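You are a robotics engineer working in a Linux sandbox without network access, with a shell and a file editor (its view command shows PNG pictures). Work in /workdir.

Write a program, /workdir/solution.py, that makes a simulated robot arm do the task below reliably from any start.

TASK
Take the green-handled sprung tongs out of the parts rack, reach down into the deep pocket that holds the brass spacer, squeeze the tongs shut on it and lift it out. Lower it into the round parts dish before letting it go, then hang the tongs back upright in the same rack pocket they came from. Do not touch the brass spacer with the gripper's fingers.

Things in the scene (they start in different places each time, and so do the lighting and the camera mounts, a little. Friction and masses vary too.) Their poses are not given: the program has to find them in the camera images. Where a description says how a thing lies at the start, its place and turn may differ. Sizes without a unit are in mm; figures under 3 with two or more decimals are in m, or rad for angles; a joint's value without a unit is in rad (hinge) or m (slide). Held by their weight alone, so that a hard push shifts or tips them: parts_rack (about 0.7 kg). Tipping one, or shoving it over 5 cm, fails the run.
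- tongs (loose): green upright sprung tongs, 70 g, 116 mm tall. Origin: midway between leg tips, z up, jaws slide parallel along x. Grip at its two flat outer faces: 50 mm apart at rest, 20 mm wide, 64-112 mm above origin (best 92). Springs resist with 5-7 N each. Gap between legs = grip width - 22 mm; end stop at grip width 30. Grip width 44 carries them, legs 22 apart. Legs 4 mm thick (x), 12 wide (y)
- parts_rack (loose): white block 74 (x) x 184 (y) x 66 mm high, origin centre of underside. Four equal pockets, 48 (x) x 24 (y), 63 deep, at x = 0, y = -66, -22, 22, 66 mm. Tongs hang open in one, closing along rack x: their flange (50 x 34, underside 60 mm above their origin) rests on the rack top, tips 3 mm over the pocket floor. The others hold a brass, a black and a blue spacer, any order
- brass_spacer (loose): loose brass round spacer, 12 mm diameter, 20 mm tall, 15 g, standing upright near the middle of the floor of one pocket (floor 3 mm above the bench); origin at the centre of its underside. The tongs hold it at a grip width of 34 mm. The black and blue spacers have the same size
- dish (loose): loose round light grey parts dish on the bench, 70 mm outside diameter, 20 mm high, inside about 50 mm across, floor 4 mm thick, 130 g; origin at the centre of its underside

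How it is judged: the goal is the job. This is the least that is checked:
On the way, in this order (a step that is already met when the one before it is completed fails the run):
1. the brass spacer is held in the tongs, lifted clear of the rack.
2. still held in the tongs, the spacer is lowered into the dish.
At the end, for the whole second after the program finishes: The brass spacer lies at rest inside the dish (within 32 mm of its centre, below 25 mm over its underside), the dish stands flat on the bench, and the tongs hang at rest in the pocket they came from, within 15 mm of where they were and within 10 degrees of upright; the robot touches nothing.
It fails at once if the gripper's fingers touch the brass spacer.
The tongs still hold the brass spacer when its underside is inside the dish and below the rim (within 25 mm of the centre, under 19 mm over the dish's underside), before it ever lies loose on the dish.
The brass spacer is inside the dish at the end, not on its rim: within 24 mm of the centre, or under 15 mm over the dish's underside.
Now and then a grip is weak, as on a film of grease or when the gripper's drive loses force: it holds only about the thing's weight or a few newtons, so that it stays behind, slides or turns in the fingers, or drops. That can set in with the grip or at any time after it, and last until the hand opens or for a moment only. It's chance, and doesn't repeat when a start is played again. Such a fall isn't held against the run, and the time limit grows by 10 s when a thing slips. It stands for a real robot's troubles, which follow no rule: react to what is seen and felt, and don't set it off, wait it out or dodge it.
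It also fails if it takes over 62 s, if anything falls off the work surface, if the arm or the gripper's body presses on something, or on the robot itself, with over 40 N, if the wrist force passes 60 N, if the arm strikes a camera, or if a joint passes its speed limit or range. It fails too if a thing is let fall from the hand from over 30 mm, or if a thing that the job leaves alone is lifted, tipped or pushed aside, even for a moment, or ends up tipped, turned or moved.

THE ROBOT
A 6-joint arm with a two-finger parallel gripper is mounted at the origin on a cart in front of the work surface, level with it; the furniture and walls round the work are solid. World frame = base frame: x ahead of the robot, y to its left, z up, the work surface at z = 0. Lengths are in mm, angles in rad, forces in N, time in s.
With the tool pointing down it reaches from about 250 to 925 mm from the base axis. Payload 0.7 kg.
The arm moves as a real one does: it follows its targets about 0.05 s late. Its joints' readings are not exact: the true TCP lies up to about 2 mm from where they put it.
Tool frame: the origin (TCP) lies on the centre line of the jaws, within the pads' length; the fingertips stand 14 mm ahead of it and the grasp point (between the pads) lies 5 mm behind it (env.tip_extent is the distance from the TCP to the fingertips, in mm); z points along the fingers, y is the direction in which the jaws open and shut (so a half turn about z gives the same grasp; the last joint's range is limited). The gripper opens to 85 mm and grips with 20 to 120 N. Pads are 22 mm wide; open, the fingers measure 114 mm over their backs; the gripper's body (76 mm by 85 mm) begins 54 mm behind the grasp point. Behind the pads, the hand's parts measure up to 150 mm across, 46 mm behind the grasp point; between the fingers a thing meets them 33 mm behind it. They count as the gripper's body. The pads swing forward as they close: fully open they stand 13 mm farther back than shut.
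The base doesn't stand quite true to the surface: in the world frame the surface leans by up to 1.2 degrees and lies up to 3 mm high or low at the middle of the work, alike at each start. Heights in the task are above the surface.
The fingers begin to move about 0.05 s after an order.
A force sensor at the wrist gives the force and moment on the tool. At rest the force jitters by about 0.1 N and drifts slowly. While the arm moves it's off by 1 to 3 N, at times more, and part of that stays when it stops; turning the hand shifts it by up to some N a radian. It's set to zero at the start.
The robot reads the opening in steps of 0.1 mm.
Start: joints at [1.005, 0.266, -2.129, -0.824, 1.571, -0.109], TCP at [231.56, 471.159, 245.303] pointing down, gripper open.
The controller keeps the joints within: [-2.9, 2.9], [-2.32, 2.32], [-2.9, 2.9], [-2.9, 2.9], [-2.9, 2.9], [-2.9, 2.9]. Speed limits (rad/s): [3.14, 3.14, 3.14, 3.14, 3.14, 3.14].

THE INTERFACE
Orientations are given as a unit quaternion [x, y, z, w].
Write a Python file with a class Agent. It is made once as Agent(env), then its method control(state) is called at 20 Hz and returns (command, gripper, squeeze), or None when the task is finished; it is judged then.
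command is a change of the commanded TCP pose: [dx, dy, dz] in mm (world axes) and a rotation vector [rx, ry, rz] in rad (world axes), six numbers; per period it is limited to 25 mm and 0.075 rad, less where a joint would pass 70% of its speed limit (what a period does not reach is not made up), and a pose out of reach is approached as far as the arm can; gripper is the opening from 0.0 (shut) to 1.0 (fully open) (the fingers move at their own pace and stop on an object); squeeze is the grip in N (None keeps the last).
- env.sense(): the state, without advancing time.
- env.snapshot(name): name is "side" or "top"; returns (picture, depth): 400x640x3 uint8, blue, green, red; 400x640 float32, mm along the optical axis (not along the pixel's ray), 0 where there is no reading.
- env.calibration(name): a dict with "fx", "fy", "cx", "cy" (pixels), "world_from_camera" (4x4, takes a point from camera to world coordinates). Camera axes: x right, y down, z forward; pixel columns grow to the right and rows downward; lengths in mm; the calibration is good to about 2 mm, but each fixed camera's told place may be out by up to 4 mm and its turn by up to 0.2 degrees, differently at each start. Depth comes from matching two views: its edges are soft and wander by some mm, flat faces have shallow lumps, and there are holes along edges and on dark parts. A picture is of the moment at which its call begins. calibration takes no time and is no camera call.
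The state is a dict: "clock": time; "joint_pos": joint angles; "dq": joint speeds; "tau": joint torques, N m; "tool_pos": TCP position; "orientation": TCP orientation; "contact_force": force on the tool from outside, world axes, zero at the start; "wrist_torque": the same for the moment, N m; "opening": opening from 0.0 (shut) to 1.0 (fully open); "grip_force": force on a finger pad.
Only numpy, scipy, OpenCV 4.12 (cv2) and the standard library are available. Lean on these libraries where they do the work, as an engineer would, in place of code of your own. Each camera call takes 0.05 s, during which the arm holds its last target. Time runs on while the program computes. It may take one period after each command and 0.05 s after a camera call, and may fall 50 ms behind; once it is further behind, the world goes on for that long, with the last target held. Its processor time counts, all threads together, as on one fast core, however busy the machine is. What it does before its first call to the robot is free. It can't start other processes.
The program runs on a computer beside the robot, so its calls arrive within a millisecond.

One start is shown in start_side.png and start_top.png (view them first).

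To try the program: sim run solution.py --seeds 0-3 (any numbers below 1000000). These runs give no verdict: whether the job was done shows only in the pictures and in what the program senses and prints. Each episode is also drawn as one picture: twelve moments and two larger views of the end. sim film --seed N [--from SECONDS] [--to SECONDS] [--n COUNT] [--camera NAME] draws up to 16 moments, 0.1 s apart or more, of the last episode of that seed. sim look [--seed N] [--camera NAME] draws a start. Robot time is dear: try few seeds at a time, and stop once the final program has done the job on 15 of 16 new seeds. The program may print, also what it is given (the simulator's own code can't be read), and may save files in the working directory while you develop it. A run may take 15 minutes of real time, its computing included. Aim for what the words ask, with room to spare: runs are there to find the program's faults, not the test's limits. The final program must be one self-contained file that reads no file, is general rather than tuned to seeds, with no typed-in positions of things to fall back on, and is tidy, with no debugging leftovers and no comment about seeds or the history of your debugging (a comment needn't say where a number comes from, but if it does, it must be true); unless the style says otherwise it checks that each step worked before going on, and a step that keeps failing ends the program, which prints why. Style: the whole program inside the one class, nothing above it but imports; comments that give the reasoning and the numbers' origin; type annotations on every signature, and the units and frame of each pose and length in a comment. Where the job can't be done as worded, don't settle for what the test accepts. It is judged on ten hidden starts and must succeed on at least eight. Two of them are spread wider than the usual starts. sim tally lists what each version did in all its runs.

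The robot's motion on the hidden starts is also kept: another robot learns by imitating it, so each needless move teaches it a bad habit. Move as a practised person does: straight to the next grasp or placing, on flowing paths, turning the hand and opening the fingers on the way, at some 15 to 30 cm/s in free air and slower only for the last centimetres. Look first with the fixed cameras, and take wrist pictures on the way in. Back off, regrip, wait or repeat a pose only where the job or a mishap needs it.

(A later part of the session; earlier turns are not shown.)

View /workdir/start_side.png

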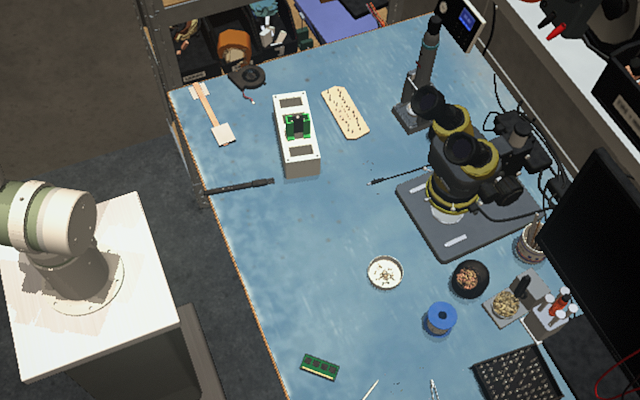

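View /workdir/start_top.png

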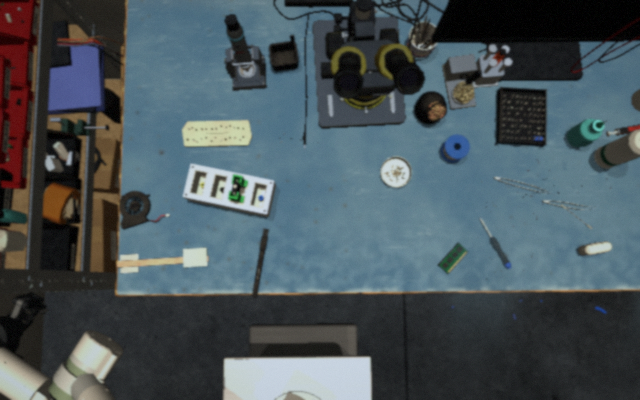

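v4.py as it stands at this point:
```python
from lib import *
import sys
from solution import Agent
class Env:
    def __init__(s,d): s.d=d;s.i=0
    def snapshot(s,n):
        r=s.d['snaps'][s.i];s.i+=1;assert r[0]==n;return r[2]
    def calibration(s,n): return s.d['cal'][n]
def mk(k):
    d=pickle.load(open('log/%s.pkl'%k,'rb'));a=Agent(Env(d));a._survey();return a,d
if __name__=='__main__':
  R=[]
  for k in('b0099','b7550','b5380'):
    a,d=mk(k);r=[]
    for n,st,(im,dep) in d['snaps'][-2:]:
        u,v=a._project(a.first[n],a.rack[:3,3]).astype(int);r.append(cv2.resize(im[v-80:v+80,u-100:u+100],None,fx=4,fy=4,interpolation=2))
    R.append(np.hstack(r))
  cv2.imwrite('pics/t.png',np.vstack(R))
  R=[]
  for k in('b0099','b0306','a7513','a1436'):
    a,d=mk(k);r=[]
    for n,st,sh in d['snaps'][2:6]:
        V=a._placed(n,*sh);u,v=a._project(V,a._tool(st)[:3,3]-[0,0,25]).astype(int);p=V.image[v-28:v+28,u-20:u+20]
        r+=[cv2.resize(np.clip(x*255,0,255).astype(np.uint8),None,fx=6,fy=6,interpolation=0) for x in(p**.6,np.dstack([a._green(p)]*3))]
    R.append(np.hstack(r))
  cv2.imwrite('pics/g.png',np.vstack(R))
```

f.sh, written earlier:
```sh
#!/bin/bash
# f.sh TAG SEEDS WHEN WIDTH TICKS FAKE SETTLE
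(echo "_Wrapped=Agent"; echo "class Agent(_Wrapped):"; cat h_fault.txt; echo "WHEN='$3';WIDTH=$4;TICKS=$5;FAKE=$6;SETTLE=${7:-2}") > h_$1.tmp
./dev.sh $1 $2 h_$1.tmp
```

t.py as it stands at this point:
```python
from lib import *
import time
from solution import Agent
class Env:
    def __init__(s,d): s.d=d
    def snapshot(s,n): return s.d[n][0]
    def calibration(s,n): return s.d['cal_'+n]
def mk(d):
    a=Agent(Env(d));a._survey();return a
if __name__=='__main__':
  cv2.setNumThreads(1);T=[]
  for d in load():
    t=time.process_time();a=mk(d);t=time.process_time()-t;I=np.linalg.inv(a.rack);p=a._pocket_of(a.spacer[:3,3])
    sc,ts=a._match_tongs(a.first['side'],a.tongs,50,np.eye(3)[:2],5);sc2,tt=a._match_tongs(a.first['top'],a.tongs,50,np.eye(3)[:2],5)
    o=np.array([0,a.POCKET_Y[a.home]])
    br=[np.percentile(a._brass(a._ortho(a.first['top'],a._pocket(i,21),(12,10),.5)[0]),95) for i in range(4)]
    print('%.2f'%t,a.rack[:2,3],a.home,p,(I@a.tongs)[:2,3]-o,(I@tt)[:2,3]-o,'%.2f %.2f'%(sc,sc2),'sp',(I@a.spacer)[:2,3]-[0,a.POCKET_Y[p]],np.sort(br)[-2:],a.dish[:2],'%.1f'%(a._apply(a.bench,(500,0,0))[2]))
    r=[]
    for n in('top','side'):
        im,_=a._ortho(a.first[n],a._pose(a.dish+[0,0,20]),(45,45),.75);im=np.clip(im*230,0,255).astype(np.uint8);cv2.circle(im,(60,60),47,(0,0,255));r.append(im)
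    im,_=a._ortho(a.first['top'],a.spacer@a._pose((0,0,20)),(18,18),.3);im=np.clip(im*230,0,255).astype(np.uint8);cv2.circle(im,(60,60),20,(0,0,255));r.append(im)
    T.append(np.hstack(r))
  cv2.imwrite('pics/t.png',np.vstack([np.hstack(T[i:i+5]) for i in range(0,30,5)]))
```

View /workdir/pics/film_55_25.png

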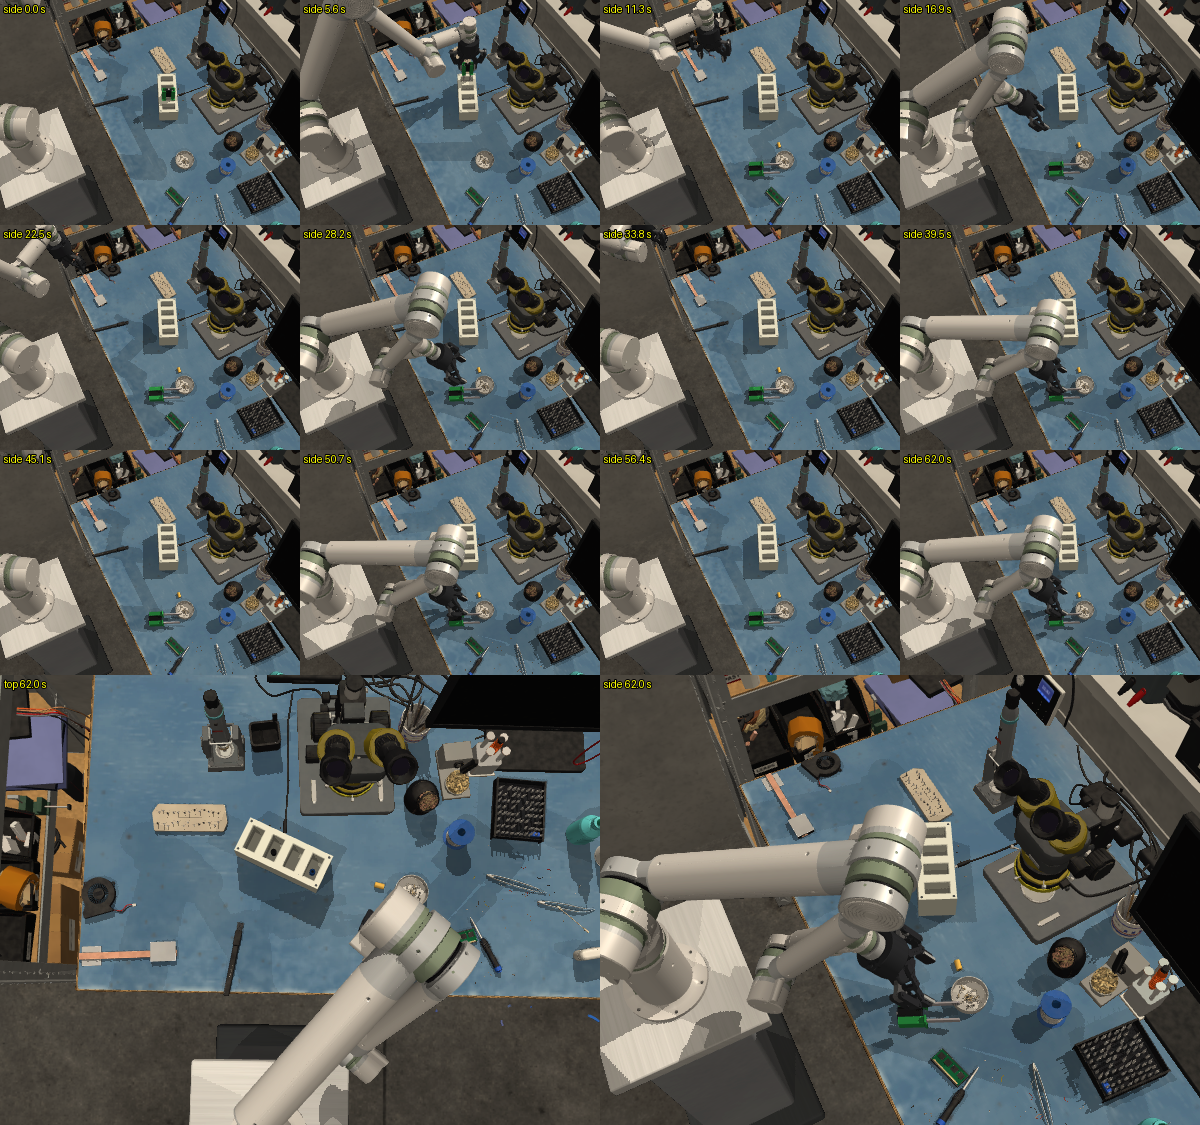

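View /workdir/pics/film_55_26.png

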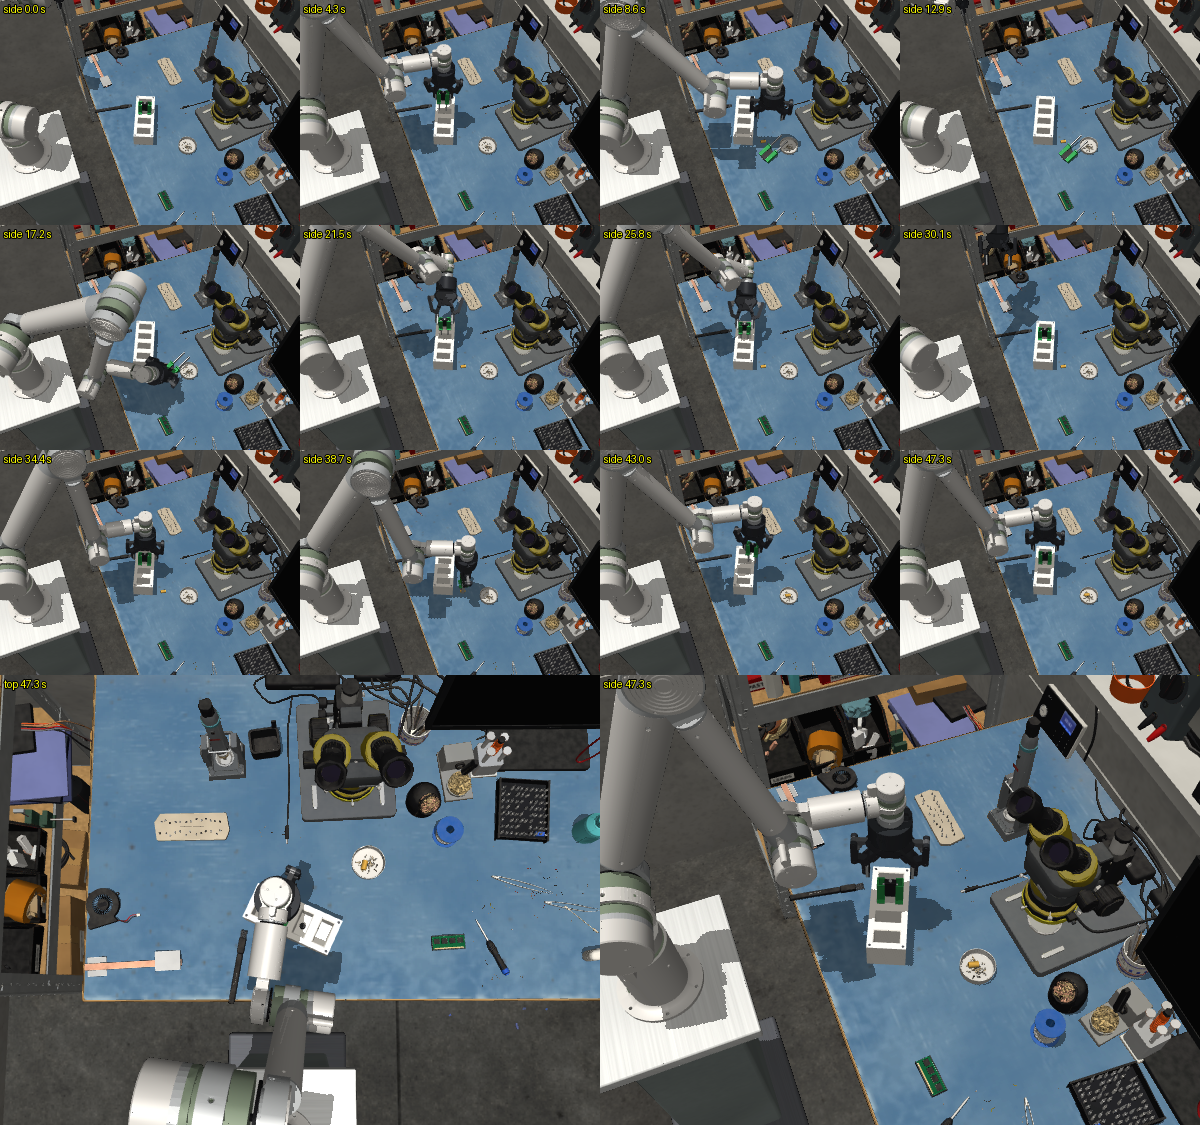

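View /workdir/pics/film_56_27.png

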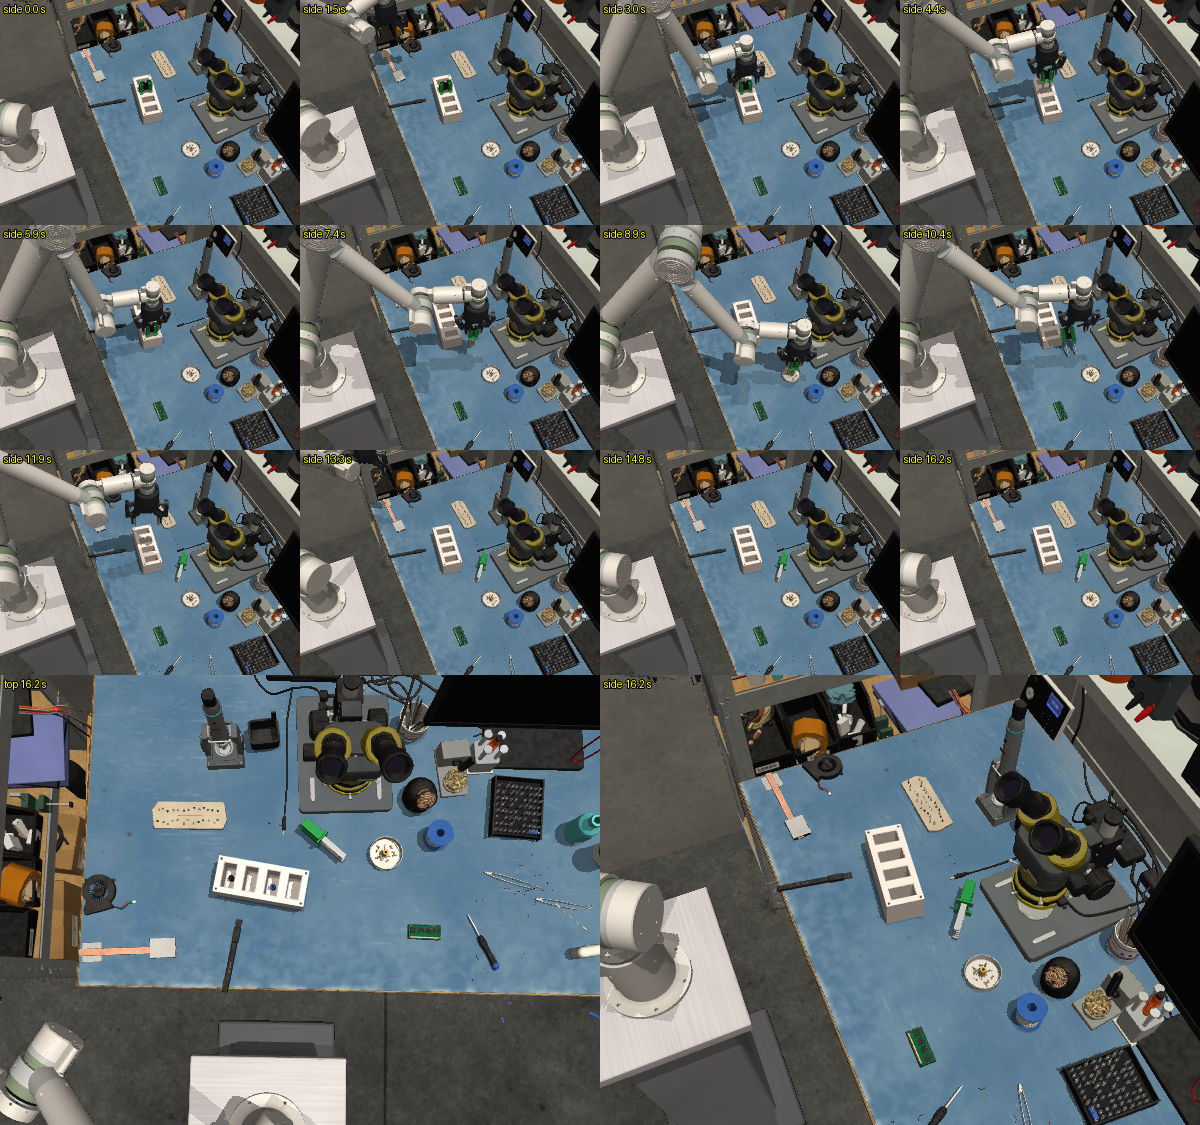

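```bash
cd /workdir; sed -i "s/        if r is not None: r=s.hook(st,r)/        if st['clock']>globals().get('TMAX',60.5): r=None\n        if r is not None: r=s.hook(st,r)/" wrap.txt; sed -i 's/SETTLE=${7:-2}/SETTLE=${7:-2};TMAX=${TMAX:-60.5}/' f.sh;  TMAX=18.5 ./f.sh g 25 's.loaded and not onrack and dd<120' 60 5 0
cat > v8.py <<'E'
from v4 import *
def draw(a,V,pose,w=50):
    u,v=a._project(V,a._apply(pose,(0,0,60))).astype(int);im=cv2.resize(np.clip(V.image[v-35:v+35,u-35:u+35],0,1)**.7*255,None,fx=6,fy=6,interpolation=2).clip(0,255).astype(np.uint8)
    for s in(-1,1):
      for b in(((s*w/2,-10,60),(s*(w/2-14),10,112)),((s*w/2,-17,60),(s*(w/2-14),17,64)),((s*(w/2-11),-6,0),(s*(w/2-7),6,60))):
        p=(a._project(V,a._apply(pose,a._box(*b)))-[u-35,v-35]+.5)*6-.5;cv2.polylines(im,[cv2.convexHull(p.astype(np.int32))],True,(0,0,255),1)
    return im
if __name__=='__main__':
  R=[]
  for f in sorted(glob.glob('log/[gh]*.pkl')):
    a,d=mk(f[4:-4]);S=d['snaps'];i=[k for k in range(2,len(S)) if S[k][0]=='top'][0]
    V={S[k][0]:a._view(S[k][0],*S[k][2]) for k in(i,i+1)};T=a._find_fallen_tongs(V);print(f,T[:3],a._apply(T,(0,0,91)));r=[draw(a,v,T) for v in V.values()]
    L=d['log']
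    for l in L:
        if 15.5<l['clock']<21 and round(l['clock']*20)%6==0: print('%.1f'%l['clock'],l['joint_pos'],a._tool(l)[:3,3],l['target'][:3,3],'%.1f %.1f'%(l['opening']*85,l['grip_force']))
    R+=r
  cv2.imwrite('pics/t.png',np.vstack([np.hstack(R[0::2]),np.hstack(R[1::2])]))
E
python3 v8.py
```

View /workdir/pics/t.png

```text
seed 25: ran (19.91 s, 0.86 s of it while the program computed)
   {'wrist_N': 12.13, 'joint_speed': 0.34}
    INJECT 8.19 [ 529. -175.   98.]
    At 8.4 s: the tongs lost the spacer.
    At 8.9 s: the tongs slipped out of the fingers.
    log g7420
seed 25 drawn, picture: /workdir/pics/film_59_25.png
1 run
log/g5750.pkl [[   0.38   -0.07   -0.92  557.53]
 [  -0.92   -0.11   -0.37 -160.26]
 [  -0.07    0.99   -0.11   29.23]] [ 473.54 -193.87   19.37]
15.6 [-0.67  0.8  -2.54 -2.05  2.13 -0.99] [ 470.97 -166.34  121.84] [ 471.41 -179.48  105.51] 74.1 0.0
15.9 [-0.71  0.98 -2.46 -2.15  2.16 -1.  ] [ 480.14 -191.76   66.46] [ 476.23 -192.45   49.41] 74.1 0.0
16.2 [-0.71  1.1  -2.42 -2.23  2.16 -1.  ] [ 480.23 -191.6    28.21] [ 476.23 -192.45   21.45] 74.1 0.0
16.5 [-0.72  1.13 -2.41 -2.24  2.16 -1.  ] [ 480.03 -193.28   20.45] [ 476.23 -192.45   20.56] 53.8 0.0
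16.8 [-0.72  1.11 -2.42 -2.23  2.16 -1.  ] [ 481.3  -194.45   26.8 ] [ 476.23 -192.45   41.57] 44.1 5.8
17.1 [-0.72  0.97 -2.46 -2.13  2.16 -1.  ] [ 481.8  -195.62   71.71] [ 476.23 -192.45   86.07] 44.1 5.8
17.4 [-0.72  0.82 -2.48 -2.    2.16 -1.  ] [ 481.64 -196.38  116.43] [ 476.23 -192.4   131.  ] 44.1 5.8
17.7 [-0.7   0.61 -2.48 -1.8   2.12 -1.  ] [ 478.38 -193.69  166.9 ] [ 475.13 -183.19  177.9 ] 44.1 5.8
18.0 [-0.59  0.47 -2.46 -1.59  1.92 -1.02] [ 475.23 -172.22  185.22] [ 472.09 -157.53  185.35] 44.1 5.8
18.3 [-0.44  0.4  -2.41 -1.4   1.65 -1.02] [ 472.05 -143.16  184.48] [ 468.73 -129.16  185.35] 44.1 5.8
18.6 [-0.28  0.36 -2.35 -1.19  1.4  -0.99] [ 468.87 -114.77  184.41] [ 465.37 -100.79  185.35] 44.1 5.8
18.9 [-0.13  0.35 -2.28 -0.95  1.18 -0.93] [465.69 -86.42 185.1 ] [462.01 -72.41 185.35] 44.1 5.8
19.2 [-0.    0.37 -2.18 -0.66  0.98 -0.84] [462.92 -58.12 187.81] [458.65 -44.04 185.35] 44.1 5.8
19.5 [ 0.11  0.42 -2.06 -0.32  0.83 -0.72] [459.8  -29.96 187.69] [455.62 -18.44 185.35] 44.1 5.8
19.8 [ 0.16  0.48 -2.   -0.16  0.77 -0.65] [458.99 -15.88 179.06] [454.79 -11.4  170.22] 44.1 5.8
20.1 [ 0.17  0.5  -2.   -0.17  0.77 -0.65] [460.25 -13.44 170.47] [454.79 -11.4  169.35] 44.1 5.8
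20.4 [ 0.17  0.5  -2.   -0.17  0.77 -0.64] [459.09 -12.86 169.89] [454.83  -8.96 167.5 ] 44.1 5.8
20.7 [ 0.18  0.51 -2.   -0.19  0.77 -0.64] [459.95  -9.49 163.04] [454.85  -8.29 156.75] 44.1 5.8
21.0 [ 0.18  0.53 -2.01 -0.21  0.77 -0.64] [458.44  -9.49 151.9 ] [455.29  -7.69 155.29] 44.1 5.7
log/g7420.pkl [[   0.48   -0.08   -0.88  489.79]
 [  -0.88   -0.08   -0.47 -225.34]
 [  -0.03    0.99   -0.11   26.99]] [ 410.13 -268.18   17.04]
15.6 [ 0.06  0.38 -2.9  -1.96  1.76 -0.74] [329.98 110.45 192.01] [325.38  86.16 182.67] 74.1 0.0
15.9 [-0.2   0.45 -2.9  -2.02  1.85 -0.93] [355.18  39.91 185.44] [342.92  15.3  169.97] 74.1 0.0
16.2 [-0.44  0.52 -2.87 -2.03  1.95 -1.09] [370.83 -30.37 172.31] [360.47 -55.56 157.26] 74.1 0.0
16.5 [-0.62  0.54 -2.78 -1.92  2.03 -1.22] [ 388.59 -101.1   159.78] [ 378.01 -126.42  144.56] 74.1 0.0
16.8 [-0.77  0.57 -2.65 -1.79  2.11 -1.31] [ 406.37 -171.83  147.21] [ 395.56 -197.28  131.86] 74.1 0.0
17.1 [-0.87  0.64 -2.52 -1.7   2.17 -1.35] [ 423.28 -238.71  129.16] [ 409.52 -253.67  103.19] 74.1 0.0
17.4 [-0.91  0.82 -2.46 -1.8   2.2  -1.37] [ 429.13 -263.95   74.3 ] [ 412.72 -266.62   47.77] 74.1 0.0
17.7 [-0.91  0.95 -2.44 -1.91  2.2  -1.37] [ 429.29 -263.69   36.84] [ 412.72 -266.62   20.3 ] 74.1 0.0
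18.0 [-0.91  0.97 -2.43 -1.92  2.2  -1.37] [ 429.45 -264.74   29.21] [ 412.72 -266.62   19.42] 53.8 0.1
18.3 [-0.91  0.95 -2.43 -1.91  2.2  -1.37] [ 430.53 -266.15   35.63] [ 412.72 -266.62   40.39] 44.1 5.6
log/h2637.pkl [[  -0.04    0.77    0.64  560.68]
 [  -0.05   -0.64    0.77 -147.67]
 [   1.     -0.      0.06   20.12]] [618.89 -77.93  25.58]
```

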